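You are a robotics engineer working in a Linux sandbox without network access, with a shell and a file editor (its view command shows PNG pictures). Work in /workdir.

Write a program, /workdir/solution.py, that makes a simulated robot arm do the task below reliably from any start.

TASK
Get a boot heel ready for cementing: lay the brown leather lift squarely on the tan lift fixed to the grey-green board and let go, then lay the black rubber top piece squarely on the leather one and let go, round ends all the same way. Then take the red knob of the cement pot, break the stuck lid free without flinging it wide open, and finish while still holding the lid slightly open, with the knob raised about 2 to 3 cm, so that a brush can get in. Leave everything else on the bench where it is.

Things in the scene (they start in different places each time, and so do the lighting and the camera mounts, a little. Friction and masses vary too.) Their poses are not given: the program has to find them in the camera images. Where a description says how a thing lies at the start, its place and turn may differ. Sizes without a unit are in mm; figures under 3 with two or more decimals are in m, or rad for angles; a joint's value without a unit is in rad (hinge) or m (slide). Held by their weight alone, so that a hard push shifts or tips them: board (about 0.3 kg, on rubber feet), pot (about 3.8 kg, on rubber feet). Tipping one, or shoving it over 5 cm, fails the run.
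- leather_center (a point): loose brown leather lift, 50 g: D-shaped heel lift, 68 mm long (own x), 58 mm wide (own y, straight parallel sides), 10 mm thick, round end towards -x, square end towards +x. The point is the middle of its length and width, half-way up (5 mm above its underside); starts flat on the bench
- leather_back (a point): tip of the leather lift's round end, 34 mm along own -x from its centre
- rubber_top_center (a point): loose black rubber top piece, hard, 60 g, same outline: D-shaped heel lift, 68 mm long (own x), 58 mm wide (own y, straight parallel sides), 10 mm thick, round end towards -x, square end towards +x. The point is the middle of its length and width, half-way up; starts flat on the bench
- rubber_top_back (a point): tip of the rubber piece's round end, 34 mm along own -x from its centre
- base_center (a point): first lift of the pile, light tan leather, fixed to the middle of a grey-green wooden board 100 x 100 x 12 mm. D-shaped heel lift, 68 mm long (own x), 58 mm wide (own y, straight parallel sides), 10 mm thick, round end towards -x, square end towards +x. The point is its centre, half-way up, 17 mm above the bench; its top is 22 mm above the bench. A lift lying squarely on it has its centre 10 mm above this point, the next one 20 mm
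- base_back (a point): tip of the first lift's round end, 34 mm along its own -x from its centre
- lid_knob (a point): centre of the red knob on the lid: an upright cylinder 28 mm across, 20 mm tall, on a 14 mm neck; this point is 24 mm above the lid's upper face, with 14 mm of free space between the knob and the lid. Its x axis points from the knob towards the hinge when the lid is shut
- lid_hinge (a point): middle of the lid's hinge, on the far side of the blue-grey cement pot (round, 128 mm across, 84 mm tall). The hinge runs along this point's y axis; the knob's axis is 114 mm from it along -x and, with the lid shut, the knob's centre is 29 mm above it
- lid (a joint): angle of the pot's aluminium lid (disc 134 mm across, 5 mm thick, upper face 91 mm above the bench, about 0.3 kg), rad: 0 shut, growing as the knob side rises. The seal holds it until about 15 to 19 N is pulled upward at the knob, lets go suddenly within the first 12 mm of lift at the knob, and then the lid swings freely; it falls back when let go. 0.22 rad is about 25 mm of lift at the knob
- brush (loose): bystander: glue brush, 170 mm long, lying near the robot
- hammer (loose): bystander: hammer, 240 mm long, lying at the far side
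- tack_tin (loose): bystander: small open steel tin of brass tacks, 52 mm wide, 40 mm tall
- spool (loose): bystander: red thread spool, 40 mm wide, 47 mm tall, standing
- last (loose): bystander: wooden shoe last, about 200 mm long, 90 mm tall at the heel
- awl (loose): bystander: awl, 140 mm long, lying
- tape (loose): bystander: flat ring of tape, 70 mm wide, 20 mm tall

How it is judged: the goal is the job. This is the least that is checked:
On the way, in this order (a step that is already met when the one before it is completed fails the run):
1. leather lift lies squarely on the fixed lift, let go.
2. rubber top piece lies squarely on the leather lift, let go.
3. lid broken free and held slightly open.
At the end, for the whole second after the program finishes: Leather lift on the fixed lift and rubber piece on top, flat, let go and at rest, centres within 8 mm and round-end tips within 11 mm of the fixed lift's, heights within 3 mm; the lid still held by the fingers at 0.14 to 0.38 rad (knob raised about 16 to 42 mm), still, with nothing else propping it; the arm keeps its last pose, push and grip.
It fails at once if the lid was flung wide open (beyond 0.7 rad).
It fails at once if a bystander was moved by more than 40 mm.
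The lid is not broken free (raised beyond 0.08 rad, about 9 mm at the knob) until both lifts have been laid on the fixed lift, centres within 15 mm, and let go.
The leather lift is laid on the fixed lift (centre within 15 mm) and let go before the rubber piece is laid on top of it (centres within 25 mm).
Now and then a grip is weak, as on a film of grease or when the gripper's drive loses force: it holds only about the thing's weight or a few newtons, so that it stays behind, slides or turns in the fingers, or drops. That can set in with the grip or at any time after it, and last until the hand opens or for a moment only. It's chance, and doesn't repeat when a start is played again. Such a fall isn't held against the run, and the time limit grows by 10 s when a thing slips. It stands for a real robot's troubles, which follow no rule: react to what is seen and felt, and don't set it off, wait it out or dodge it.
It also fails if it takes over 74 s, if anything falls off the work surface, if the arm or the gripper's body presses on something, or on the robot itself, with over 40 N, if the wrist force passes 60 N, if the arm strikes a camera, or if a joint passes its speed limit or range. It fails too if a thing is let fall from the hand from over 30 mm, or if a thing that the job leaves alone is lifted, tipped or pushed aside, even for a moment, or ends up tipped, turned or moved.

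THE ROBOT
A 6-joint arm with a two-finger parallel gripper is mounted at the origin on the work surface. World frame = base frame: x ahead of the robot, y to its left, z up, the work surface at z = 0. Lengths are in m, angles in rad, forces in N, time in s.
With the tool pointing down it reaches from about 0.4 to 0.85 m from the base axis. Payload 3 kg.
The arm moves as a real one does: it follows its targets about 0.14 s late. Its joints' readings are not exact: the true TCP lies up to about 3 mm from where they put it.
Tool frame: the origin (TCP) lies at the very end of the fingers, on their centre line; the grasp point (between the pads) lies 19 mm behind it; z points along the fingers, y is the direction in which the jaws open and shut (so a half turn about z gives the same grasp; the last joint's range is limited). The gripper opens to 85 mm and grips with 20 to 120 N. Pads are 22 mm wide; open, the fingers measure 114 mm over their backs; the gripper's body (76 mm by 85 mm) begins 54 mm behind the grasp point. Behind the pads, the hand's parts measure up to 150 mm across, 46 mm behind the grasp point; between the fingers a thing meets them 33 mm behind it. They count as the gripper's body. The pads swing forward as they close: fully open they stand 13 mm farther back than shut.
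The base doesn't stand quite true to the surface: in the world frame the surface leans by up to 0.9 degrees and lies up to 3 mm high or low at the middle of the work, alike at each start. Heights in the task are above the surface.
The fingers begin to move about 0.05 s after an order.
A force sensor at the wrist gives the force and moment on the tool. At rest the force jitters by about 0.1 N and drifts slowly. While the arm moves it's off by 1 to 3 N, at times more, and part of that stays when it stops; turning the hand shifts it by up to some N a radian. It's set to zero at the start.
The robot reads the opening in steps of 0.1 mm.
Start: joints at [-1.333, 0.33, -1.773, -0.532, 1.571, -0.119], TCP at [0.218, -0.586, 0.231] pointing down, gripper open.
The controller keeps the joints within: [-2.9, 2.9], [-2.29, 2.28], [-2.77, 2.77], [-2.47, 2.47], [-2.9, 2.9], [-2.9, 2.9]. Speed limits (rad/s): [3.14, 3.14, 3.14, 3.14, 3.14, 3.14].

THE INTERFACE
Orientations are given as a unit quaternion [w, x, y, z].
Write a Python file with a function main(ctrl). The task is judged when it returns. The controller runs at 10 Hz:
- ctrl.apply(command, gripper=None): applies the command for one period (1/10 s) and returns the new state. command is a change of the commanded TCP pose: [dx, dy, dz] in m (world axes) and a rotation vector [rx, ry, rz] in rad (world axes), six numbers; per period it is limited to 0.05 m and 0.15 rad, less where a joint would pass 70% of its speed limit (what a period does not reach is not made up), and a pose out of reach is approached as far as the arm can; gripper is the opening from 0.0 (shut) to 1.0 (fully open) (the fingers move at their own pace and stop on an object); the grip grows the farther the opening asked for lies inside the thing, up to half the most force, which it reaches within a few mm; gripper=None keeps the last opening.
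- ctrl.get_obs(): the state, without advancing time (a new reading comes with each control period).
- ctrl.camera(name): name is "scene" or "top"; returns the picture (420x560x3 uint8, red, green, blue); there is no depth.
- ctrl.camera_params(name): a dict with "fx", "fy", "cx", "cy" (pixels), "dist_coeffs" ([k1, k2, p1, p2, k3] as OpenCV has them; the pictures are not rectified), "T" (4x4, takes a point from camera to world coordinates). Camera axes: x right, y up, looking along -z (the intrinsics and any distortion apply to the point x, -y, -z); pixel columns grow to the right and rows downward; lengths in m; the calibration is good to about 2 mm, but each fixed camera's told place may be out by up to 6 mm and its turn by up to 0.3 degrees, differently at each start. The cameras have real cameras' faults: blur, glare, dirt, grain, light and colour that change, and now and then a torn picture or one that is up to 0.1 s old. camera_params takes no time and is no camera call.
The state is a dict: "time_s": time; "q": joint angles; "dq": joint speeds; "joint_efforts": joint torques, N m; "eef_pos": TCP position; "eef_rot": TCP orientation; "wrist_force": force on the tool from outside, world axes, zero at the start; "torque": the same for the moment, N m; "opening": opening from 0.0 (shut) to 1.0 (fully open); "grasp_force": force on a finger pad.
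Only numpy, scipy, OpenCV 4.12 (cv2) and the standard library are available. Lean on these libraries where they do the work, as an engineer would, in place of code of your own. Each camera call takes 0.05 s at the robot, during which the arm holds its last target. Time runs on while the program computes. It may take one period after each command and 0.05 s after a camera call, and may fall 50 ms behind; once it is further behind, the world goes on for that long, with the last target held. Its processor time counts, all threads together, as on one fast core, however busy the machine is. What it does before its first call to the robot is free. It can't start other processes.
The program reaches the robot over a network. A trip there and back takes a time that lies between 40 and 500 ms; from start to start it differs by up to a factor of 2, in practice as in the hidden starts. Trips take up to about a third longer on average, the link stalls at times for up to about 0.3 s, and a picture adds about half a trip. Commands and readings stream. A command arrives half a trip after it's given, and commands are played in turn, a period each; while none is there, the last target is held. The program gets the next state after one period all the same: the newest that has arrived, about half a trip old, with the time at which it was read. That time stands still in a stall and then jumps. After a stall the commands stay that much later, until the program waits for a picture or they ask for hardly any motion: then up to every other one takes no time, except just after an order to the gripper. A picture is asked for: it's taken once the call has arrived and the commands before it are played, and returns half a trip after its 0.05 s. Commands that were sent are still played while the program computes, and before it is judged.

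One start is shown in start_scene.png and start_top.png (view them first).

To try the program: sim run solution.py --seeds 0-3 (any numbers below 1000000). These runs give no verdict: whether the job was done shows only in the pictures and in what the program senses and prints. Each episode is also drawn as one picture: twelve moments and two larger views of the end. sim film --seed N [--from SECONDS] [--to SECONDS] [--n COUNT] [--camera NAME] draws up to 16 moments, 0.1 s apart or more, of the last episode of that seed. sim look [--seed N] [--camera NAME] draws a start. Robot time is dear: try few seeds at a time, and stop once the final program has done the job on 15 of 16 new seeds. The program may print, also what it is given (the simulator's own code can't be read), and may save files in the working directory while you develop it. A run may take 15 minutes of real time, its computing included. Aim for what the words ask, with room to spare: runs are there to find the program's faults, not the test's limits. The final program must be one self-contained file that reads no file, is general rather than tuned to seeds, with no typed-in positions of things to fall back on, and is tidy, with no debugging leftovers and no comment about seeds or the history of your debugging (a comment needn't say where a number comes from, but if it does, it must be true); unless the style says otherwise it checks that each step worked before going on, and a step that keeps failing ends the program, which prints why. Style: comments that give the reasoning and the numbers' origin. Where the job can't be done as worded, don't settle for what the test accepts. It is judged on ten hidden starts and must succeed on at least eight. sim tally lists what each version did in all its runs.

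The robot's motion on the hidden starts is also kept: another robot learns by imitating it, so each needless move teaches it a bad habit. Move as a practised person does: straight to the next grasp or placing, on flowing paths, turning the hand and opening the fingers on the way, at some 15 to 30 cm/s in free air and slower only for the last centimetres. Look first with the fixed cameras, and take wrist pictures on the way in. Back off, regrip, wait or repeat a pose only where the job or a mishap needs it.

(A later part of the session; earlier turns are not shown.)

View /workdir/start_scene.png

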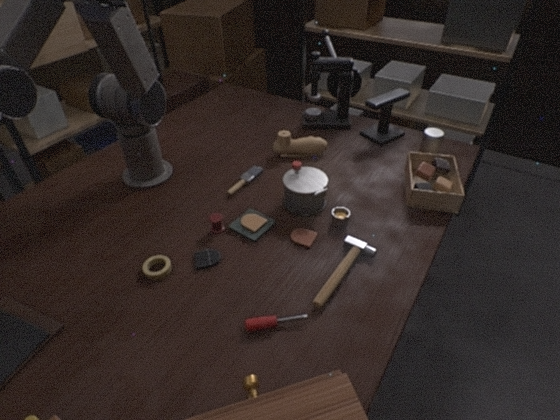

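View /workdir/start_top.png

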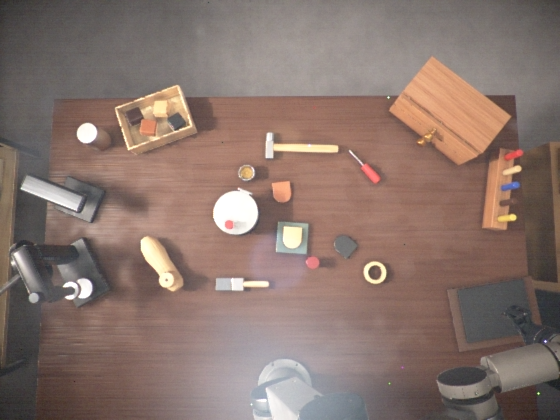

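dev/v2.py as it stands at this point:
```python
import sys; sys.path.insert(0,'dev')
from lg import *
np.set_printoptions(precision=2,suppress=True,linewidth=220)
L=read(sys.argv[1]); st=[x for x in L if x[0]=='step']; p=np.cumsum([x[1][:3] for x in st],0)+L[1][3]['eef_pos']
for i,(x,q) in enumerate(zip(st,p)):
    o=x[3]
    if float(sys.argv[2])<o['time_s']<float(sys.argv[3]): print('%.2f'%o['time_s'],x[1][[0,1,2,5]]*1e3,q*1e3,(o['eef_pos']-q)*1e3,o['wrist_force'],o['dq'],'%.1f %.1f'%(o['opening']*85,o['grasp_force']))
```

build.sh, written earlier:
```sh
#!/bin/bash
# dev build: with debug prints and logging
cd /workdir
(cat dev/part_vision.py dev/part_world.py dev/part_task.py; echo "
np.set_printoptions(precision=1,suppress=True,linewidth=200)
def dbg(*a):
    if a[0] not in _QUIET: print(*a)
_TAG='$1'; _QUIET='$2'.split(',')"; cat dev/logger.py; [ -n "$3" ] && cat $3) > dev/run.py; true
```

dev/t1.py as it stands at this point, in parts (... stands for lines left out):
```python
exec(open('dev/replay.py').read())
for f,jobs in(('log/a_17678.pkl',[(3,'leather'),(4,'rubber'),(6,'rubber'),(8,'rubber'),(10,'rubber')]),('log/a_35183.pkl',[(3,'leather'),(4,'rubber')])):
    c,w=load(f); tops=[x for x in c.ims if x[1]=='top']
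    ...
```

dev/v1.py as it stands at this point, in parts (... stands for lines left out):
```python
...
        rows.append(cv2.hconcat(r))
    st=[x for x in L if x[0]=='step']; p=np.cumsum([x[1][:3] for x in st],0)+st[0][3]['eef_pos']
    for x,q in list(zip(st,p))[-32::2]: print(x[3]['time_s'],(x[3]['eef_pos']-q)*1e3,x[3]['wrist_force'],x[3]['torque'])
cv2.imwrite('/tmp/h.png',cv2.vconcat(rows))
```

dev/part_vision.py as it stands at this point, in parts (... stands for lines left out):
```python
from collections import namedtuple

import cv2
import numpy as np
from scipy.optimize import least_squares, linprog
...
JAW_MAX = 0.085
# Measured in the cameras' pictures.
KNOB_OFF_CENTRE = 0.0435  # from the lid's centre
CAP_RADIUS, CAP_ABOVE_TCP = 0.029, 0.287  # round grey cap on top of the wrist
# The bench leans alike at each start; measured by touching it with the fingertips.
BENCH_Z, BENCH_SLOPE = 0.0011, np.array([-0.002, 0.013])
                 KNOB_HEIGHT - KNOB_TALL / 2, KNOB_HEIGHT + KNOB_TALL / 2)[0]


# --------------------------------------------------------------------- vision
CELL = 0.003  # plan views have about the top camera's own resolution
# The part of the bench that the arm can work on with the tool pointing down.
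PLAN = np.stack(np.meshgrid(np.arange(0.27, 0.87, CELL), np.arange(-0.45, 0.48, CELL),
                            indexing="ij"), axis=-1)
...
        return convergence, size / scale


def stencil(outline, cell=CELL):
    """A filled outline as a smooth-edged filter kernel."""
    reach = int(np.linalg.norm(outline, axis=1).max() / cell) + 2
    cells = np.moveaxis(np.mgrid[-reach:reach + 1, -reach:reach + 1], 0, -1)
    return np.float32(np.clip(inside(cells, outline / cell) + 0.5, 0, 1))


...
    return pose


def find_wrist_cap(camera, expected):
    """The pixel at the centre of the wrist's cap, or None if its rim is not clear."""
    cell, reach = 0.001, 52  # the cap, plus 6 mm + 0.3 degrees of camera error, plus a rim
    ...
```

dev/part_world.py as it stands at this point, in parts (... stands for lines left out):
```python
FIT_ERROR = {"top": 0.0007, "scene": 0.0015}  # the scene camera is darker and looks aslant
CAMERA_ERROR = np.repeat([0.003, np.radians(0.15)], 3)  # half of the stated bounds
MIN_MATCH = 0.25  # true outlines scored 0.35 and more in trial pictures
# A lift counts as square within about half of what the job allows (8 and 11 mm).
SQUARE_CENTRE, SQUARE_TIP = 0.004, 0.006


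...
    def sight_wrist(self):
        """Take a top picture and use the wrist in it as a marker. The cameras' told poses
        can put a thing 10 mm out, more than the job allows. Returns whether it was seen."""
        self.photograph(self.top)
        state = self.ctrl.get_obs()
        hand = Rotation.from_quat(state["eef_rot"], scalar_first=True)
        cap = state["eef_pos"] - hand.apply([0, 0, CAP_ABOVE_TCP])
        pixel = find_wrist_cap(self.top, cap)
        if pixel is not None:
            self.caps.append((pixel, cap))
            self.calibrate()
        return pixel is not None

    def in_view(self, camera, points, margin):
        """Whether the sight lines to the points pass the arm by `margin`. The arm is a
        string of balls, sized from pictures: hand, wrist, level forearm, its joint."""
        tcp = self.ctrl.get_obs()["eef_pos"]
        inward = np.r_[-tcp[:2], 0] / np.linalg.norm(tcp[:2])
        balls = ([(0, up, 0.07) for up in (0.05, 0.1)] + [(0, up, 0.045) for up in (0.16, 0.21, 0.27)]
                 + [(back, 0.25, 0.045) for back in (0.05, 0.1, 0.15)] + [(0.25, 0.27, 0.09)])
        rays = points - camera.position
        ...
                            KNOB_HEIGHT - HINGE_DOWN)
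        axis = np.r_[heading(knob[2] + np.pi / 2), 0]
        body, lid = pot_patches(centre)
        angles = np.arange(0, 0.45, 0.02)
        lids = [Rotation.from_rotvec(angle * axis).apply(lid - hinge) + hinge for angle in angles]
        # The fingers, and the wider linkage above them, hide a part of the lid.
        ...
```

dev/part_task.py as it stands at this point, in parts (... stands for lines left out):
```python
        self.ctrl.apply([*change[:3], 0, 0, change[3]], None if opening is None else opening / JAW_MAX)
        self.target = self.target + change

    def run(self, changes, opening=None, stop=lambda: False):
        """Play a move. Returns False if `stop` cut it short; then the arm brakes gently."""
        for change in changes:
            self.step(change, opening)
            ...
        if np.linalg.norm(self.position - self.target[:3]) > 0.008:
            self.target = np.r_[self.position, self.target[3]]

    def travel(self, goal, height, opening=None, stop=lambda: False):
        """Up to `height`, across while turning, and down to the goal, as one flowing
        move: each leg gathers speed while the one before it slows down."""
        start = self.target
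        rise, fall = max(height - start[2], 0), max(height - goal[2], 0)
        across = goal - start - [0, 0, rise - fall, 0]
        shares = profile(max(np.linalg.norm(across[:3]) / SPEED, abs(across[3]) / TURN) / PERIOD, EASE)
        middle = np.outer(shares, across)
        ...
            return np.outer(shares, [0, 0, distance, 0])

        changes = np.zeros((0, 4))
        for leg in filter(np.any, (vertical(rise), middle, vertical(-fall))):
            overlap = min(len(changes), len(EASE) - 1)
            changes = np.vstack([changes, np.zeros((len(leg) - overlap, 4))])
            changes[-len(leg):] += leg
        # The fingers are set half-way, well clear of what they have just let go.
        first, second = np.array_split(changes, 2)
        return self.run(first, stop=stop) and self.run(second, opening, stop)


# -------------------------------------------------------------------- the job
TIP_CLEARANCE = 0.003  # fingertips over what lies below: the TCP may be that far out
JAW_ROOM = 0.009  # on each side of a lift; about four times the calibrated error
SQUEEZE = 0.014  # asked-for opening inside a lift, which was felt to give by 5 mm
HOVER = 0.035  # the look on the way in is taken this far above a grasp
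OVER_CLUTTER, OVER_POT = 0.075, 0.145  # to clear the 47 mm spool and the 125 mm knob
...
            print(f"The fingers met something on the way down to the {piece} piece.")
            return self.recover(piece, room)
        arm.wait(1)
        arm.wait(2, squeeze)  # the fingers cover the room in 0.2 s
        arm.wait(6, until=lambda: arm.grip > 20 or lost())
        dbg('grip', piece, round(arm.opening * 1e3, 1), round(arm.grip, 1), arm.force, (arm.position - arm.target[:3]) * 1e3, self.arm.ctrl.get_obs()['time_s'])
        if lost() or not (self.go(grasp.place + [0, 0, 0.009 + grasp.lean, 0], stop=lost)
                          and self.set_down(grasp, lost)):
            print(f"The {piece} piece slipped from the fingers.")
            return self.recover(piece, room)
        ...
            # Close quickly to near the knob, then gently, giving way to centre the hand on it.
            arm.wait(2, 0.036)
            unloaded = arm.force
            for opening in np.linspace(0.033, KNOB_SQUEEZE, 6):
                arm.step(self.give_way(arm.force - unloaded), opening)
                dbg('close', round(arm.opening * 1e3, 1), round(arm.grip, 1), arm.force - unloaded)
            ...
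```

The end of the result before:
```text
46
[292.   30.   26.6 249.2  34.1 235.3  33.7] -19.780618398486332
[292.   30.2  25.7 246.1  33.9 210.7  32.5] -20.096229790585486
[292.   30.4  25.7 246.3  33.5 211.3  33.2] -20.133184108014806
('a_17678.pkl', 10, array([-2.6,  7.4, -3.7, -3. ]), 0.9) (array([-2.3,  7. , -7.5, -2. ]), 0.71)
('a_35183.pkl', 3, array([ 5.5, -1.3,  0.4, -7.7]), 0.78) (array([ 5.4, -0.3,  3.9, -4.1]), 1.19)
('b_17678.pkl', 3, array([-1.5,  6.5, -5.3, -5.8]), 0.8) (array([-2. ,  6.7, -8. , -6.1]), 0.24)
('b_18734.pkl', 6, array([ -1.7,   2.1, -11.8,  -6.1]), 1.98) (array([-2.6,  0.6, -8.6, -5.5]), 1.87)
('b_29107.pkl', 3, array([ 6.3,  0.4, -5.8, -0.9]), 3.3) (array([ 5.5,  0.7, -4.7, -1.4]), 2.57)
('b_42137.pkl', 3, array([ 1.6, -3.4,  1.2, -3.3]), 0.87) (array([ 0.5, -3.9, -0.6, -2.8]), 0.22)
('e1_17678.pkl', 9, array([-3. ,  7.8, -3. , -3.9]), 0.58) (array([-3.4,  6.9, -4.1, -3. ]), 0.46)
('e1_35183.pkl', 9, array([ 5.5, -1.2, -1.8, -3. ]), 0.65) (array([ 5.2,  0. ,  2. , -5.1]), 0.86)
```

```bash
cd /workdir; cat > dev/t4.py <<'E'
exec(open('dev/replay.py').read())
for f in ('log/b_29107.pkl','log/b_18734.pkl'):
    L=read(f)[5:]
    cap=lambda o:o['eef_pos']-Rotation.from_quat(o['eef_rot'],scalar_first=True).apply([0,0,CAP_ABOVE_TCP])
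    for i,x in enumerate(L):
        if x[0]=='im' and x[1]=='top':
            print(f,'%.2f'%x[3]['time_s'],cap(x[3])*1e3,*['%.2f %s'%(y[3]['time_s']-x[3]['time_s'],(cap(y[3])-cap(x[3]))*1e3) for y in L[i-3:i]+L[i+1:i+2]])
E
python3 dev/t4.py
```

```text
log/b_29107.pkl 4.31 [ 566.7 -162.2  319.1] -0.35 [-2.5 -0.9 17.4] -0.26 [-1.5 -0.2  8.9] -0.16 [-0.7 -0.   3.2] 0.10 [ 0.2  0.  -0.4]
log/b_29107.pkl 10.84 [ 354.  -243.7  316.3] -0.44 [ 4.3  5.  29.7] -0.33 [ 2.3  1.9 17.4] -0.24 [1.6 1.3 8.7] 0.19 [-0.9 -1.2 -0.8]
log/b_29107.pkl 19.46 [437.1 198.7 426.9] -0.49 [  4.  -21.9   7.9] -0.49 [  4.  -21.9   7.9] -0.23 [ 0.1 -2.4  2.2] 0.20 [ 0.1  0.1 -0.3]
log/b_18734.pkl 4.61 [ 579.2 -142.7  319. ] -0.64 [-8.6 -8.3 37.1] -0.39 [-1.9 -0.4 10.7] -0.30 [-1.  -0.1  7.2] 0.10 [ 0.1  0.  -0.3]
log/b_18734.pkl 8.57 [ 328.7 -293.8  432.3] -0.37 [ 45.5  27.9 -12. ] -0.28 [29.4 18.  -7.6] -0.17 [12.   7.5 -2.9] 0.16 [-2.6 -1.9  0.4]
log/b_18734.pkl 8.73 [ 326.1 -295.8  432.6] -0.44 [32. 20. -8.] -0.32 [14.6  9.5 -3.3] -0.16 [ 2.6  1.9 -0.4] 0.17 [-0.5 -0.5 -0.1]
log/b_18734.pkl 11.47 [ 582.7 -138.7  318.9] -0.36 [-2.7 -2.1 16.7] -0.26 [-1.5 -1.3  7.6] -0.16 [-0.7 -0.7  2.5] 0.10 [ 0.2  0.3 -0.2]
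log/b_18734.pkl 17.80 [ 452.3 -128.6  316.9] -0.43 [ 0.1  7.  25.4] -0.32 [-0.3  3.7 13.7] -0.23 [-0.4  3.   5.5] 0.21 [ 0.1 -1.6 -0.3]
log/b_18734.pkl 25.08 [460.9 310.6 429.2] -0.36 [  0.1 -17.5   5.4] -0.26 [-0.3 -6.6  4. ] -0.17 [-0.4 -2.1  2.5] 0.21 [ 0.3  0.3 -1. ]
```

```bash
cd /workdir; cat > dev/t5.py <<'E'
__name__='x'
exec(open('dev/t3.py').read())
t=np.array([292.,30.4,30.4,260,33.5,211.3,33.2]); D=[d for d in D if '/b_' in d['f']]; fitall(t)
def rgb(p):
    L,a,b=cv2.split(p); g=L-a/3+b/3; return np.exp(cv2.merge([g-b,g,g+a]))
ims=[]
for d in D:
    print(d['f'],d['o']['eef_pos']*1e3,d['old']*1e3,d['new']*1e3)
    cam=d['cam']; P=d['o']['eef_pos']+d['ax']*.287; u,v=cam.project(P).round().astype(int); r=23;z=8
    im=np.clip(rgb(cv2.GaussianBlur(cam.picture,(0,0),.6)[v-r:v+r,u-r:u+r])-20,0,255).astype('u1'); im=cv2.resize(im,None,fx=z,fy=z,interpolation=cv2.INTER_CUBIC)
    for pts,col in((P+np.c_[circle(.0304)+d['old'],np.zeros(24)],(0,255,0)),(drawer(d,t)[0](d['new'])[-1],(255,0,0))):
        for q in cam.project(pts): cv2.circle(im,tuple(((q-[u-r,v-r]+.5)*z).astype(int)),1,col,-1)
    ims.append(im)
cv2.imwrite('/tmp/h.png',np.vstack([np.hstack(ims[i:i+5]) for i in range(0,15,5)]))
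E
OMP_NUM_THREADS=1 python3 dev/t5.py
```

View /tmp/h.png

```text
46
log/b_17678.pkl [ 575.2 -129.6   32.6] [-3.2  5.7] [-4.3  6.8]
log/b_17678.pkl [525.1  78.7  36.4] [-1.1  6.1] [-1.4  5.4]
log/b_17678.pkl [497.7 303.5 143.1] [0.  3.5] [-0.2  3.6]
log/b_18734.pkl [ 579.1 -142.7   32. ] [-5.   0.9] [-5.3 -1. ]
log/b_18734.pkl [ 328.8 -294.   145.3] [1.1 8.6] [-0.6  4.9]
log/b_18734.pkl [ 326.1 -295.8  145.6] [-2.4  6.7] [-3.8  3.7]
log/b_18734.pkl [ 582.2 -138.6   31.9] [-5.   0.2] [-5.1 -1.7]
log/b_18734.pkl [ 451.5 -128.2   29.9] [-4.3  2.8] [-4.4  2.1]
log/b_18734.pkl [461.7 311.  142.2] [-0.1 -1. ] [-2.1 -3. ]
log/b_29107.pkl [ 566.5 -162.1   32.1] [ 4.7 -2. ] [ 5.5 -1.2]
log/b_29107.pkl [ 354.  -243.7   29.3] [8.2 4.3] [5.7 3.5]
log/b_29107.pkl [437.1 198.7 139.9] [5.2 0. ] [4.8 0.5]
log/b_42137.pkl [ 513.3 -299.4   30.2] [ 1.1 -4. ] [-0.  -4.8]
log/b_42137.pkl [472.5  84.6  36.5] [ 0.9 -3.5] [ 1.6 -3.4]
log/b_42137.pkl [458.4 362.7 141.7] [ 3.6 -2.9] [ 1.6 -3.8]
```

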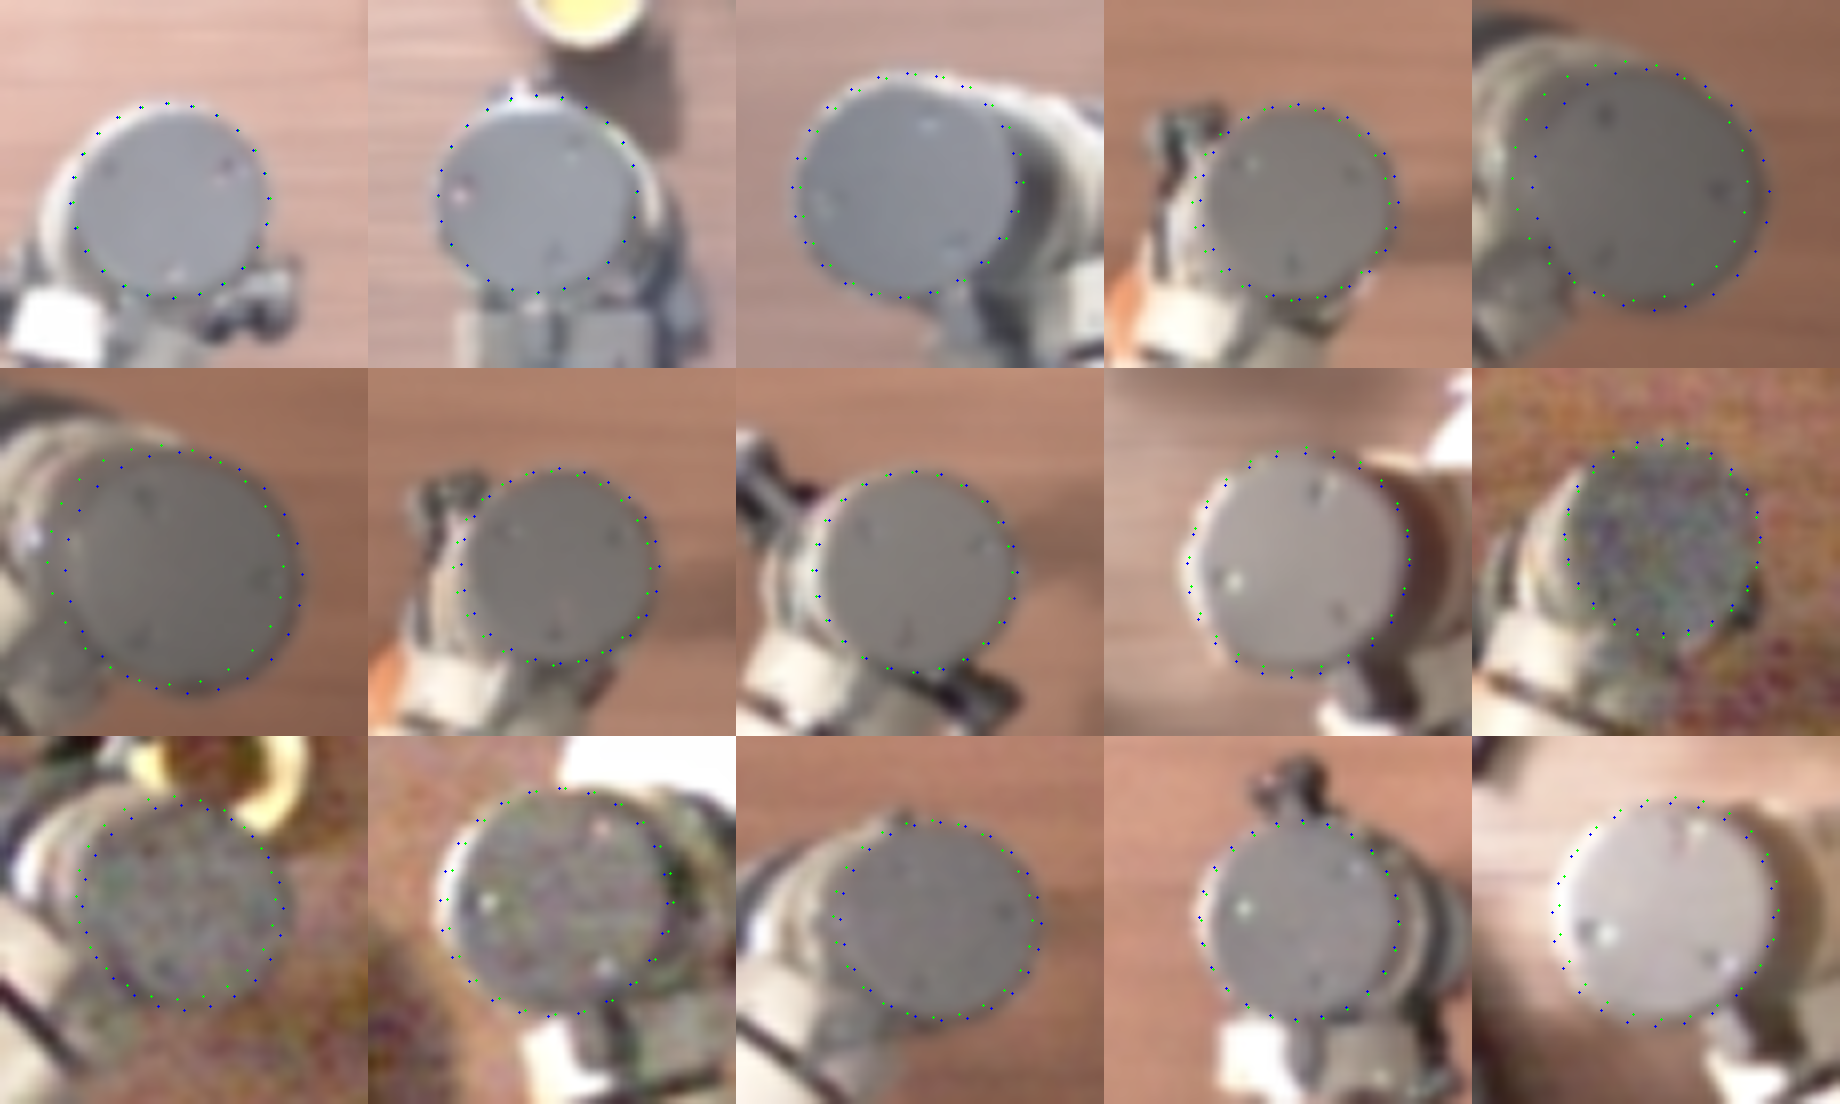

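```bash
cd /workdir; python3 - <<'E'
p='/workdir/dev/part_vision.py'; s=open(p).read()
a=s.index("def find_wrist_cap"); s=s[:a].rstrip()+"\n"
s=s.replace("CAP_RADIUS, CAP_ABOVE_TCP = 0.029, 0.287  # round grey cap on top of the wrist","CAP_RADIUS, CAP_ABOVE_TCP = 0.0304, 0.289  # the round grey cap on top of the wrist")
s=s.replace('''

# --------------------------------------------------------------------- vision''','''

def wrist_patches(state, shift):
    """The wrist from above, `shift` (x, y) from where the joints put it: its housing,
    the forearm, the cap's side and the cap's face. Sizes were fitted to pictures."""
    up = -Rotation.from_quat(state["eef_rot"], scalar_first=True).apply([0, 0, 1])

    def slab(outline, *heights):
        return np.vstack([np.c_[outline + shift, np.zeros(len(outline))] + state["eef_pos"] + height * up
                          for height in heights])

    forearm = placed(rectangle(0.12, 0.064) - [0.06, 0], [0, 0, state["q"][0]])
    return [slab(circle(0.0335), 0.12, 0.255), slab(forearm, 0.235, 0.255),
            slab(circle(CAP_RADIUS), 0.255, CAP_ABOVE_TCP), slab(circle(CAP_RADIUS), CAP_ABOVE_TCP)]


# --------------------------------------------------------------------- vision''')
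s=s.replace('''def stencil(outline, cell=CELL):''','def stencil(outline):').replace("max() / cell)","max() / CELL)").replace("outline / cell)","outline / CELL)")
open(p,'w').write(s)
p='/workdir/dev/part_world.py'; s=open(p).read()
a=s.index('''        self.photograph(self.top)
        state = self'''); b=s.index("    def in_view")
s=s[:a]+'''        self.photograph(self.top)
        backdrop = self.backdrop[self.top, "leather"]
        draw = partial(wrist_patches, self.ctrl.get_obs())
        work = Patchwork(self.top, self.top.silhouette(draw(0)[2:], 6), backdrop)
        shifts = np.mgrid[-2:3, -2:3].reshape(2, -1).T * 0.004
        costs = [work.cost(draw(shift)) for shift in shifts]
        shift = refine(self.top, draw, shifts[np.argmin(costs)], lambda s: draw(s)[2:], 3, backdrop)
        dbg('cap', shift * 1e3, round(np.median(costs) - min(costs), 2))
        # A real wrist fits clearly best at one place, within the cameras' stated error.
        if np.median(costs) - min(costs) < 0.15 or np.linalg.norm(shift) > 0.013:
            return False
        self.caps.append((self.top.project(draw(shift)[-1].mean(axis=0)), draw(0)[-1].mean(axis=0)))
        self.calibrate()
        return True

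'''+s[b:]
s=s.replace('''# A lift counts as square within about half of what the job allows (8 and 11 mm).
SQUARE_CENTRE, SQUARE_TIP = 0.004, 0.006''','''# A lift counts as square well inside the job's 8 and 11 mm: the pictures may be 2 mm out.
SQUARE_CENTRE, SQUARE_TIP = 0.0045, 0.007''')
s=s.replace("np.arange(0, 0.45, 0.02)","np.arange(0, 0.45, 0.01)")
open(p,'w').write(s)
p='/workdir/dev/part_vision.py'; s=open(p).read()
s=s.replace("from collections import namedtuple\n","from collections import namedtuple\nfrom functools import partial\n")
open(p,'w').write(s)

p='/workdir/dev/part_task.py'; s=open(p).read()
s=s.replace('''        arm.wait(2, squeeze)  # the fingers cover the room in 0.2 s
        arm.wait(6, until=lambda: arm.grip > 20 or lost())
''','''        # The pads swing down as they squeeze, and a full grip pressed the piece on the bench
        # with up to 40 N. So it is taken lightly, and squeezed once it is rising.
        arm.wait(2, grasp.width - NIP)  # the fingers cover the room in 0.2 s
        arm.wait(3, until=lambda: arm.grip > 5)
''')
s=s.replace('''        if lost() or not (self.go(grasp.place + [0, 0, 0.009 + grasp.lean, 0], stop=lost)
                          and self.set_down(grasp, lost)):''','''        above = grasp.place + [0, 0, 0.009 + grasp.lean, 0]
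        if not (self.go(above, opening=squeeze, rise=0.02, stop=lost) and self.set_down(grasp, lost)):''')
s=s.replace("SQUEEZE = 0.014  # asked-for opening inside a lift, which was felt to give by 5 mm","NIP, SQUEEZE = 0.003, 0.014  # openings asked for inside a lift; a full grip sinks in 5 mm")
s=s.replace("opening=None, stop=lambda: False):\n        \"\"\"Up to","opening=None, rise=0.04, stop=lambda: False):\n        \"\"\"Up to")
s=s.replace('''move: each leg gathers speed while the one before it slows down."""''','''move: each leg gathers speed while the one before it slows down. The fingers are
        set to `opening` once the target has moved on by `rise`."""''')
s=s.replace("rise, fall = max","climb, fall = max").replace("[0, 0, rise - fall, 0]","[0, 0, climb - fall, 0]").replace("vertical(rise)","vertical(climb)")
s=s.replace('''        # The fingers are set half-way, well clear of what they have just let go.
        first, second = np.array_split(changes, 2)
''','''        moved = np.cumsum(np.linalg.norm(changes[:, :3], axis=1))
        first, second = np.split(changes, [min(np.searchsorted(moved, rise), len(changes) - 1)])
''').replace("rise=0.04,","after=0.06,").replace("moved on by `rise`","moved on by `after`").replace("moved, rise)","moved, after)").replace("rise=0.02","after=0.02")
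s=s.replace("np.linspace(0.033, KNOB_SQUEEZE, 6)","(0.033, 0.031, 0.029, 0.0265, KNOB_SQUEEZE)")
open(p,'w').write(s)
E
cat > dev/t6.py <<'E'
exec(open('dev/replay.py').read())
rows=[]
for f in sys.argv[1:]:
    c,w=load(f); ON=False; L=read(f); A=[];b=[];info=[]; last=None; hist=[]
    k=0
    for x in L[1:]:
        hist.append(x[3]['q'])
        if not(x[0]=='im' and x[1]=='top'): continue
        k+=1; o=x[3]
        if k<3 or np.abs(o['dq']).max()>.08 or abs(o['eef_rot'][0])+abs(o['eef_rot'][3])>.03: continue
        c.q=x; n=len(w.caps); G=[]; dbg=lambda *a:G.append(a); t=time.time(); ok=w.sight_wrist(); dt=time.time()-t
        if not ok: print('none',G); continue
        px,P=w.caps[-1]; cam=Camera('top',L[0][1]['top']); r=np.linalg.solve(cam.projection,[*px,1]); Q=cam.position+r*(P[2]-cam.position[2])/r[2]; s=r[:2]/-r[2]
        dirs=[next((np.sign(o['q'][j]-q[j]) for q in hist[::-1] if abs(o['q'][j]-q[j])>.004),0) for j in range(4)]
        rows.append((f,(Q-P)[:2]*1e3,s,P,o['q'],dirs,G[0][2]))
    w.caps=[]
fs=sorted({r[0].split('_')[1] for r in rows}); A=[];b=[]
for f,e,s,P,q,dirs,g in rows:
    rad=heading(q[0]); tan=heading(q[0]+np.pi/2)
    for i in(0,1):
        a=np.zeros(4*len(fs)); j=4*fs.index(f.split('_')[1]); a[j+i]=1; a[j+2]=s[i]; a[j+3]=[-s[1],s[0]][i]
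        A.append(np.r_[a,s[i],[-s[1],s[0]][i],rad[i],tan[i],tan[i]*dirs[0],rad[i]*dirs[1],rad[i]*dirs[2],rad[i]*dirs[3]]); b.append(e[i])
A=np.array(A);b=np.array(b); pr=np.diag(np.r_[np.tile([1/4,1/4,1/3,1/2.5],len(fs)),[.01]*2,[.1]*6])*.8
for name,keep in(('none',0),('scale,roll',2),('+ecc',4),('+backlash',8)):
    n=4*len(fs)+keep; x=np.linalg.lstsq(np.vstack([A[:,:n],pr[:n,:n]]),np.r_[b,np.zeros(n)])[0]; print(name,x[4*len(fs):],'rms %.2f'%(b-A[:,:n]@x).std())
print('contrast',np.percentile([r[6] for r in rows],[0,10,50])*10,len(rows),dt)
E
OMP_NUM_THREADS=1 python3 dev/t6.py log/*.pkl; dev/build.sh c "fixed lift,leather,rubber,lid,knob,close,swing,hover"; sim run dev/run.py --seeds 5-10
```

```text
none [] rms 0.75
scale,roll [ 0.8 -3.1] rms 0.74
+ecc [-4.2 -5.2  3.2  2.2] rms 0.68
+backlash [-4.2 -5.5  2.9  2.5 -0.1  0.1 -0.1 -0.6] rms 0.67
contrast [ 5.2  7.  10.4] 45 0.12660837173461914
seed 5: ran (26.03 s, 1.07 s of it while the program computed)
  peaks (forces smoothed over 0.04 s; joint_speed as a share of its limit): {'wrist_N': 17.96, 'joint_speed': 0.52}
  printed:
    log /workdir/log/c_27631
    options [(2.1, 0), (4.7, 2), (5.9, 1)]
    cap [ 0.2 -2.9] 0.65
    grip leather 55.7 34.9 [-0.7 -0.1  6.4] [ 0.5 -0.4  1. ] 6.0333
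    set down 1.0 [-0.8 -0.9 -0.2 -0.2 -0.5 -0.2 -0.3 -0.  -0.4] [-2.1  0.3  4.4] [ 0.1 -0.3  1.7] 9.5333
    options [(2.2, 2), (2.5, 0), (5.4, 3)]
    cap [-0.5  0.1] 1.51
    spot leather top 0.47 [ 489. -273.  345.]
    fits [(array([-0.4,  1.4]), -1.5, 32, -21.57), (array([-0.7,  1.5]), -1.4, 32, -21.55)]
    grip rubber 56.0 46.8 [-5.8  1.6 13. ] [ 0.7 -0.5  1.3] 13.3833
    set down 0.5 [-0.7 -1.2 -0.7 -0.4 -0.4 -0.7 -0.5 -0.5 -0.3 -0. ] [0.3 0.6 5.4] [ 0.  -0.3  2.1] 16.6833
    cap [ 0.6 -2.1] 1.01
    spot rubber top 0.72 [ 492. -279.    0.]
    fits [(array([-1.2,  0.4]), 1.2, 42, -21.04), (array([-1.1,  0.2]), 1.5, 42, -21.04)]
    raised 22.8 24.084362607727755 25.86826697892272 [ 3.7 -5.8 -9.1] 24.7083
    Done: both lifts lie on the pile and the lid is held ajar.
seed 6: ran (27.48 s, 1.39 s of it while the program computed)
  peaks (forces smoothed over 0.04 s; joint_speed as a share of its limit): {'wrist_N': 19.01, 'joint_speed': 0.4}
  printed:
    log /workdir/log/c_54798
    options [(4.1, 0), (6.9, 3), (7.8, 1)]
    cap [-1.8 -2.5] 0.44
    grip leather 56.0 35.0 [-3.8 -1.1 11.9] [ 0.3 -0.3  0.9] 6.225
    set down 1.0 [-0.1 -0.6 -0.3 -0.5 -0.4 -0.1 -0.3 -0.5 -0.2] [-5.2  1.9  6.6] [ 0.1 -0.3  1.8] 9.9333
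    options [(3.6, 0), (6.5, 3), (8.2, 1)]
    cap [-0.2  0.2] 0.61
    spot leather top 0.77 [ 591. -153.    0.]
    fits [(array([0.7, 0.8]), 0.4, 32, -18.59), (array([1.5, 0.3]), 2.4, 32, -18.59)]
    grip rubber 55.9 47.5 [-9.1 -0.2 15.4] [ 0.2 -0.2  0.9] 14.85
    set down -1.0 [-0.2 -0.9 -1.3 -0.8 -0.8 -0.6 -0.5 -0.5 -0.6 -0.6 -0.6  0.3  0.8] [-1.6 -0.2  0.8] [ 0.1 -0.3  2.5] 18.95
    cap [-1.4  0.5] 0.83
    spot rubber top 0.63 [ 591. -153.    0.]
    fits [(array([ 2.2, -1. ]), 0.5, 42, -15.88), (array([ 2.4, -1.2]), 0.7, 42, -15.9)]
    raised 23.939999999999998 24.07339259202207 25.86826697892272 [ 3.6 -6.2 -8.8] 26.15
    Done: both lifts lie on the pile and the lid is held ajar.
seed 7: ran (25.38 s, 1.37 s of it while the program computed)
  peaks (forces smoothed over 0.04 s; joint_speed as a share of its limit): {'wrist_N': 26.79, 'joint_speed': 0.5}
  printed:
    log /workdir/log/c_14474
    options [(0.7, 0), (4.7, 3), (5.9, 1)]
    cap [-3.1 -0.9] 0.84
    grip leather 55.6 32.6 [-2.3  0.7  7.4] [ 0.5 -0.3  1.1] 6.025
    set down 0.5 [-0.2 -0.8 -0.5 -0.4 -0.3 -0.2 -0.1 -0.5 -0.4  1.5] [-5.5  3.5  9.3] [ 0.2 -0.4  1.9] 9.0167
    options [(15.0, 1), (15.4, 3)]
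    cap [ 1.9 -1. ] 0.73
    spot leather top 0.73 [ 537. -255.  345.]
    fits [(array([ 0.7, -0.8]), 0.2, 32, -19.93), (array([ 0.6, -1. ]), -0.4, 32, -19.92)]
    grip rubber 65.7 38.5 [-12.5   2.8  21.3] [-0.2 -0.2  0.8] 12.9917
    set down 0.5 [-0.8 -0.5 -0.6 -0.6 -0.6 -0.6 -0.6 -0.7 -0.5  1.5] [-4.2  0.2  5.3] [ 0.1 -0.3  1.7] 17.3917
    cap [-1.2 -0.5] 1.58
    spot rubber top 0.72 [ 540. -258.  345.]
    fits [(array([-1. ,  0.5]), -3.8, 42, -18.47), (array([-0.8,  0.1]), -3.0, 42, -18.47)]
    raised 21.660000000000004 24.27065620206936 25.86826697892272 [  6.2   3.  -12. ] 24.0583
    Done: both lifts lie on the pile and the lid is held ajar.
seed 8: ran (23.87 s, 1.34 s of it while the program computed)
  peaks (forces smoothed over 0.04 s; joint_speed as a share of its limit): {'wrist_N': 32.71, 'joint_speed': 0.56}
  printed:
    log /workdir/log/c_49631
    options [(3.6, 0), (6.5, 1), (8.2, 3)]
    cap [ 2.9 -5.2] 1.09
    grip leather 56.5 27.5 [-4.4  6.4 19.6] [-0.5  0.3  0.5] 5.3333
    set down 1.0 [-1.3 -0.8 -0.6 -0.7 -0.6 -0.7 -0.8 -0.6 -0.1] [-2.6  0.9  8.3] [ 0.1 -0.3  2. ] 9.8417
    options [(0.8, 0), (5.1, 1), (5.9, 3)]
    cap [1.6 0.1] 1.23
    spot leather top 0.76 [501.  15.   0.]
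    fits [(array([1.4, 0.8]), -2.1, 32, -20.06), (array([1.5, 1. ]), -2.1, 32, -20.05)]
    grip rubber 56.1 45.3 [-9.7  2.4 19.9] [ 0.4 -0.4  1. ] 13.5167
    set down 0.5 [-1.3 -1.4 -0.8 -0.  -0.4 -0.6 -0.3 -0.5 -0.8 -0.6] [-2.9  0.3  7.8] [ 0.1 -0.3  1.9] 16.2167
    cap [0.8 0.6] 1.11
    spot rubber top 0.74 [501.  12.  15.]
    fits [(array([-0.7, -0.2]), 0.4, 42, -19.32), (array([-0.7, -0.2]), 0.4, 42, -19.32)]
    raised 26.220000000000002 24.222883194851914 25.86826697892272 [ 3.6 -3.3 -9.9] 22.5333
    Done: both lifts lie on the pile and the lid is held ajar.
seed 9: ran (26.23 s, 1.52 s of it while the program computed)
  peaks (forces smoothed over 0.04 s; joint_speed as a share of its limit): {'wrist_N': 22.06, 'joint_speed': 0.36}
  printed:
    log /workdir/log/c_28044
    options [(1.3, 2), (3.5, 0), (6.4, 3), (8.3, 1)]
    cap [1.7 1.8] 0.51
    grip leather 55.7 34.8 [-1.2  0.4  4.6] [ 0.4 -0.3  1. ] 5.875
    set down 1.0 [-1.  -0.9 -0.7 -0.7 -0.7 -0.4 -0.7 -0.9 -0.7] [-3.6  2.9  7. ] [ 0.1 -0.3  1.7] 9.175
    options [(2.2, 0), (20.2, 3), (22.5, 1)]
    cap [ 2.  -1.8] 0.75
    spot leather top 0.52 [ 468. -297.  120.]
    fits [(array([ 0.3, -1.3]), 4.9, 32, -17.32), (array([ 7.2, -3.4]), 101.4, 32, -16.6)]
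    grip rubber 56.0 46.2 [-8.4  1.9 14.2] [ 0.4 -0.3  1.1] 14.2
    set down -0.0 [-0.9 -1.  -1.  -1.1 -0.8 -0.8 -0.9 -0.9 -0.9 -0.9  0.7] [-5.2  4.5 10. ] [ 0.1 -0.4  2. ] 17.4083
    cap [ 2.5 -3. ] 0.61
    spot rubber top 0.59 [ 456. -294.    0.]
    fits [(array([-1.2, -2.5]), -0.5, 42, -18.18), (array([-1. , -2.6]), -0.6, 42, -18.18)]
    raised 25.080000000000002 24.245718043970204 25.86826697892272 [  4.7  -4.9 -10.2] 24.9083
    Done: both lifts lie on the pile and the lid is held ajar.
seed 10: ran (23.72 s, 1.18 s of it while the program computed)
  peaks (forces smoothed over 0.04 s; joint_speed as a share of its limit): {'wrist_N': 35.71, 'joint_speed': 0.46}
  printed:
    log /workdir/log/c_54485
    options [(2.3, 0), (5.1, 3), (7.4, 1)]
    cap [ 2.3 -2.5] 1.11
    grip leather 56.1 34.1 [-0.6  0.2 11.2] [-0.8 -0.1  0.4] 5.9917
    set down 0.5 [-1.3 -0.7 -0.5 -0.  -0.2 -0.4 -0.5 -0.1 -0.2 -0.6] [-0.6  0.1  4.5] [-0.3 -0.1  1.7] 8.8917
    options [(1.1, 0), (5.1, 1), (6.2, 3)]
    cap [-0.  -1.3] 0.71
    spot leather top 0.6 [ 480. -168.  345.]
    fits [(array([-2.9,  2.8]), -0.3, 32, -20.14), (array([-2.9,  2.8]), -0.3, 32, -20.14)]
    grip rubber 56.0 47.7 [-9.5 -0.4 18.2] [ 0.1 -0.3  1. ] 12.3917
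    set down -0.0 [-0.9 -0.5 -0.8 -0.8 -0.7 -0.6 -1.  -0.8 -0.8 -0.5 -0.7] [-2.8  1.1  5.1] [ 0.1 -0.3  2.1] 15.2917
    cap [-0.1  0.6] 1.21
    spot rubber top 0.75 [ 483. -171.  345.]
    fits [(array([ 1.3, -0.3]), 4.5, 42, -18.46), (array([ 2.2, -0.7]), 5.6, 42, -18.45)]
    raised 22.8 29.623531066507752 25.86826697892272 [ 1.4  4.3 -9.5] 22.4
    Done: both lifts lie on the pile and the lid is held ajar.
seed 5 drawn, picture: /workdir/pics/film_44_5.png
seed 6 drawn, picture: /workdir/pics/film_44_6.png
seed 7 drawn, picture: /workdir/pics/film_44_7.png
seed 8 drawn, picture: /workdir/pics/film_44_8.png
seed 9 drawn, picture: /workdir/pics/film_44_9.png
seed 10 drawn, picture: /workdir/pics/film_44_10.png
6 run
```

View /workdir/pics/film_44_7.png

```bash
cd /workdir; OMP_NUM_THREADS=1 python3 dev/t6.py log/*.pkl; python3 dev/v2.py log/c_54485.pkl 18 30 | cut -c1-200;  python3 dev/v2.py log/c_49631.pkl 5 5.9
```

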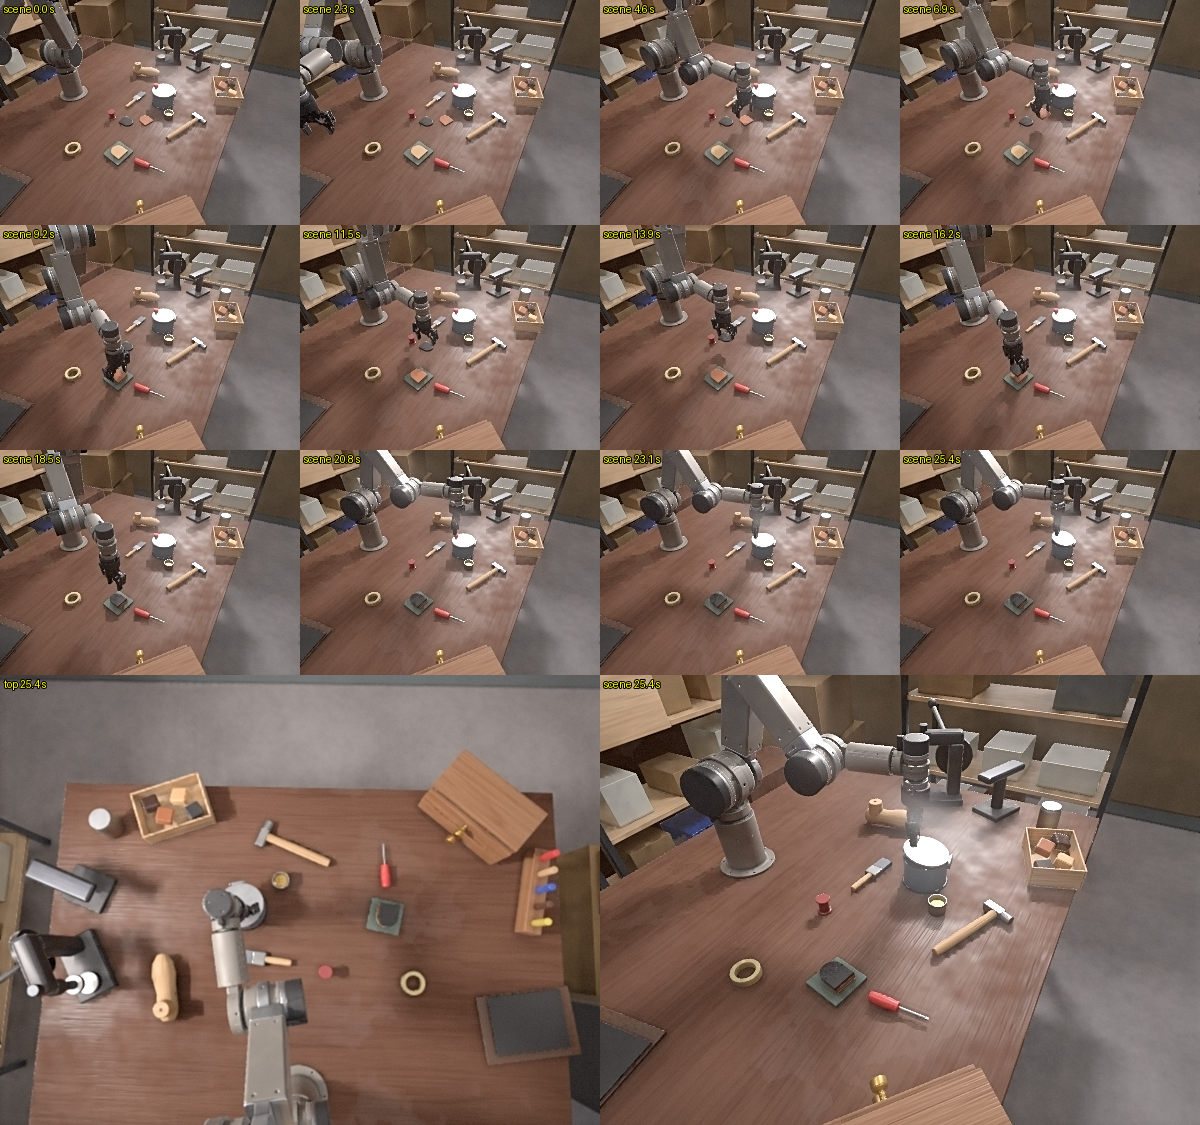

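```text
none [] rms 0.69
scale,roll [-0.6 -1.9] rms 0.69
+ecc [-4.2 -2.   2.5  0.5] rms 0.65
+backlash [-3.9 -2.4  2.1  0.5 -0.   0.2 -0.1 -0.3] rms 0.65
contrast [ 4.4  6.5 10.1] 63 0.11113166809082031
18.09 [ 0.    0.   -0.51  0.  ] [542.63 220.36 138.96] [  1.08 -15.73   6.91] [0.51 0.18 0.16] [ 0.21  0.17  0.17  0.03 -0.    0.11] 52.0 0.0
18.19 [0. 0. 0. 0.] [542.63 220.36 138.96] [ 1.07 -6.68  4.01] [ 0.29 -0.54 -0.02] [ 0.1   0.1   0.07 -0.    0.    0.05] 52.0 0.0
18.62 [ 0.02 -0.07 -1.46 -0.01] [542.64 220.29 137.5 ] [-0.21 -0.42  1.83] [ 0.08 -0.76 -0.03] [ 0.  0.  0. -0. -0.  0.] 52.0 0.0
18.73 [ 0.04 -0.15 -4.38 -0.01] [542.68 220.14 133.12] [-0.46 -0.23  5.43] [ 0.1  -0.63 -0.02] [ 0.    0.03 -0.    0.    0.   -0.  ] 52.0 0.0
18.82 [ 0.02 -0.07 -5.83 -0.01] [542.7  220.07 127.29] [-0.17 -0.08  9.32] [-0.03 -0.55 -0.34] [-0.    0.08  0.   -0.13 -0.    0.  ] 52.0 0.0
18.93 [ 0.   -0.   -5.83 -0.  ] [542.7  220.07 121.46] [ 1.97  0.48 12.98] [-0.47 -0.59  0.22] [-0.    0.12 -0.   -0.17 -0.   -0.  ] 52.0 0.0
19.02 [ 0.   -0.   -5.83 -0.  ] [542.7  220.07 115.62] [ 2.23  0.54 13.68] [ 0.18 -0.24 -0.02] [ 0.    0.14 -0.07 -0.18  0.   -0.  ] 52.0 0.0
19.12 [ 0.   -0.   -5.83 -0.  ] [542.7  220.07 109.79] [ 1.32  0.3  12.88] [-0.3  -0.3  -0.29] [ 0.    0.14 -0.06 -0.19  0.    0.  ] 52.0 0.0
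19.23 [ 0.   -0.   -4.38 -0.  ] [542.7  220.07 105.41] [ 0.75  0.15 10.9 ] [ 0.29 -1.26 -0.15] [ 0.    0.15 -0.05 -0.19  0.    0.  ] 52.0 0.0
19.32 [ 0.   -0.   -1.46 -0.  ] [542.7  220.07 103.95] [0.4  0.06 7.14] [-0.05 -0.42  0.09] [-0.    0.13 -0.04 -0.16  0.    0.  ] 52.0 0.0
19.43 [0. 0. 0. 0.] [542.7  220.07 103.95] [ 0.14 -0.01  2.85] [ 0.24 -0.65 -0.03] [ 0.    0.07 -0.02 -0.08  0.    0.  ] 52.0 0.0
19.52 [0. 0. 0. 0.] [542.7  220.07 103.95] [ 0.03 -0.02  1.16] [-0.06 -0.87 -0.14] [ 0.    0.02 -0.01 -0.03 -0.   -0.  ] 40.1 0.0
19.62 [0. 0. 0. 0.] [542.7  220.07 103.95] [ 0.02 -0.04  0.76] [ 0.04 -0.75 -0.04] [-0.    0.   -0.   -0.01  0.   -0.  ] 36.1 0.0
19.73 [0. 0. 0. 0.] [542.7  220.07 103.95] [-0.03 -0.03  0.61] [ 0.27 -0.74 -0.15] [-0.  0. -0. -0. -0.  0.] 33.0 0.0
19.82 [0. 0. 0. 0.] [542.7  220.07 103.95] [ 0.02 -0.16  0.61] [-0.58 -2.9   1.56] [-0.  0. -0. -0. -0.  0.] 31.0 1.0
19.93 [0. 0. 0. 0.] [542.7  220.07 103.95] [ 0.21 -0.73  0.65] [ -5.72 -11.84   8.23] [-0.  0.  0. -0.  0.  0.] 29.2 5.6
20.02 [-0.11 -0.32  0.    0.  ] [542.59 219.75 103.95] [ 0.46 -0.93  0.66] [-12.14 -17.07  18.43] [-0.  0.  0.  0.  0. -0.] 27.0 23.9
20.12 [ 0.14 -0.47  2.    0.  ] [542.74 219.28 105.95] [ 0.35 -0.47 -1.29] [-15.86 -18.58  26.33] [-0.  0. -0.  0. -0.  0.] 26.1 57.4
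20.23 [ 0.01 -0.47  2.    0.  ] [542.75 218.81 107.95] [ 0.36  0.   -3.25] [-15.7  -18.68  26.35] [ 0. -0. -0. -0. -0.  0.] 26.1 57.4
20.32 [ 0.01 -0.47  2.    0.  ] [542.75 218.34 109.95] [ 0.34  0.47 -5.25] [-15.12 -18.3   25.24] [-0.   -0.01 -0.    0.01  0.   -0.  ] 26.1 57.4
20.43 [ 0.03 -0.47  2.    0.  ] [542.78 217.88 111.95] [-0.01  0.86 -6.74] [  3.5  -12.28  -3.25] [ 0.   -0.03  0.    0.06 -0.    0.  ] 26.0 59.1
20.52 [ 0.54 -0.3   2.    0.  ] [543.32 217.57 113.95] [-1.01  1.11 -7.5 ] [13.18 -4.79 -9.26] [ 0.   -0.05 -0.    0.06  0.01  0.  ] 25.9 59.5
20.62 [ 0.95 -0.    2.    0.  ] [544.27 217.57 115.95] [-2.83  0.97 -8.55] [ 10.64  -0.14 -14.02] [ 0.   -0.04 -0.    0.08  0.   -0.  ] 25.9 59.7
20.73 [0.87 0.04 2.   0.  ] [545.14 217.6  117.95] [ -4.71   0.71 -10.  ] [ 10.32   0.97 -16.02] [ 0.   -0.04 -0.    0.08  0.    0.  ] 25.9 59.8
20.82 [0.87 0.04 2.   0.  ] [546.01 217.64 119.95] [ -6.64   0.37 -11.63] [ 10.67   1.37 -15.86] [-0.   -0.04 -0.    0.07 -0.   -0.  ] 25.9 59.9
20.93 [0.89 0.04 2.   0.  ] [546.9  217.68 121.95] [ -7.66   0.28 -12.64] [  7.99  -0.02 -19.74] [-0.   -0.03  0.04  0.08 -0.   -0.  ] 25.9 60.1
21.02 [0.8  0.04 2.   0.  ] [547.69 217.71 123.95] [ -7.97   0.36 -13.11] [  3.69  -3.45 -14.29] [-0.   -0.04  0.04  0.08 -0.   -0.  ] 25.9 60.8
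21.12 [0.66 0.04 2.   0.  ] [548.35 217.75 125.95] [ -7.11   0.69 -11.57] [-7.38 -9.35 -4.89] [-0.   -0.06  0.05  0.09 -0.   -0.01] 25.9 61.6
21.23 [ 0.52 -0.18  2.    0.  ] [548.88 217.58 127.95] [ -6.6    1.12 -10.97] [ -4.68 -10.17  -6.2 ] [ 0.   -0.04  0.04  0.07 -0.   -0.  ] 25.9 61.5
21.32 [ 0.69 -0.2   2.    0.  ] [549.56 217.37 129.95] [ -6.54   1.5  -10.99] [-0.34 -9.55 -7.27] [-0.   -0.04  0.04  0.07  0.   -0.  ] 25.9 61.4
21.43 [ 0.74 -0.18  1.86  0.  ] [550.3  217.19 131.81] [ -6.22   1.41 -10.44] [ 2.55 -5.77 -9.24] [-0.01 -0.04  0.04  0.07  0.   -0.03] 25.9 61.2
21.52 [ 0.4  -0.05  0.95  0.  ] [550.7  217.14 132.77] [-5.73  1.35 -9.3 ] [  5.52  -3.68 -10.35] [-0.01 -0.03  0.04  0.07  0.   -0.  ] 25.9 61.0
21.62 [0.34 0.01 0.53 0.  ] [551.04 217.15 133.3 ] [-5.41  1.32 -8.25] [  6.23  -1.93 -11.02] [-0.   -0.02  0.03  0.05 -0.   -0.  ] 25.9 60.9
21.73 [0.36 0.01 0.49 0.  ] [551.4  217.17 133.79] [-5.21  1.28 -7.54] [  6.47  -2.3  -11.54] [-0.   -0.01  0.02  0.03  0.    0.  ] 25.9 60.9
21.82 [0.41 0.02 0.56 0.  ] [551.8  217.19 134.35] [-5.36  1.27 -7.56] [  5.94  -2.26 -11.74] [-0.   -0.01  0.02  0.03  0.   -0.  ] 25.9 60.9
21.92 [0.36 0.02 0.5  0.  ] [552.16 217.2  134.85] [-5.35  1.25 -7.53] [  5.46  -2.55 -10.74] [-0.   -0.01  0.02  0.02 -0.01 -0.  ] 25.9 60.9
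22.02 [0.25 0.01 0.3  0.  ] [552.41 217.21 135.15] [-5.18  1.24 -7.23] [  4.3   -3.32 -10.41] [-0.   -0.    0.01  0.02 -0.    0.  ] 25.9 61.0
22.12 [0.12 0.   0.14 0.  ] [552.53 217.21 135.28] [-4.8   1.22 -6.52] [  3.02  -2.9  -10.55] [-0.01 -0.02  0.04  0.04  0.02 -0.03] 25.9 61.0
5.04 [0. 0. 0. 0.] [ 366.11 -262.36   -4.97] [-2.65  2.39  2.97] [-0.14  2.21 -0.05] [-0.    0.18  0.05 -0.15  0.   -0.  ] 76.0 0.0
5.14 [0. 0. 0. 0.] [ 366.11 -262.36   -4.97] [-1.72  1.48  0.77] [ 0.02  2.09 -0.08] [ 0.    0.07  0.03 -0.06 -0.   -0.  ] 76.0 0.0
5.25 [0. 0. 0. 0.] [ 366.11 -262.36   -4.97] [-1.    0.75  0.26] [ 0.07  2.37 -0.  ] [ 0.    0.02  0.02 -0.02  0.   -0.  ] 68.0 0.0
5.33 [0. 0. 0. 0.] [ 366.11 -262.36   -4.97] [-0.53  0.31  0.43] [-4.39  6.44 19.59] [ 0.   -0.01  0.01 -0.03 -0.    0.  ] 56.5 27.5
5.45 [0.   0.   1.33 0.  ] [ 366.11 -262.36   -3.64] [-0.24 -0.   -0.62] [-1.82  3.83  8.29] [ 0. -0. -0. -0.  0. -0.] 55.6 31.2
5.55 [0.   0.   5.34 0.  ] [ 366.11 -262.36    1.7 ] [-0.23 -0.02 -5.95] [-1.72  3.95  8.5 ] [ 0.  0. -0.  0.  0.  0.] 55.6 31.0
5.64 [ 0.    0.   10.67  0.  ] [ 366.11 -262.36   12.37] [ -0.01  -0.25 -16.11] [-0.18  2.1  -0.83] [-0.   -0.08  0.    0.02 -0.    0.  ] 55.5 30.9
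5.74 [ 0.    0.   14.67  0.  ] [ 366.11 -262.36   27.04] [  0.92  -1.18 -26.  ] [-0.68  2.32 -1.33] [-0.   -0.34  0.    0.32  0.   -0.  ] 55.5 30.7
5.85 [ 0.    0.   16.01  0.  ] [ 366.11 -262.36   43.05] [  2.51  -2.77 -30.76] [ 0.19  2.03 -0.5 ] [ 0.   -0.55 -0.05  0.49 -0.   -0.  ] 54.0 63.1
```

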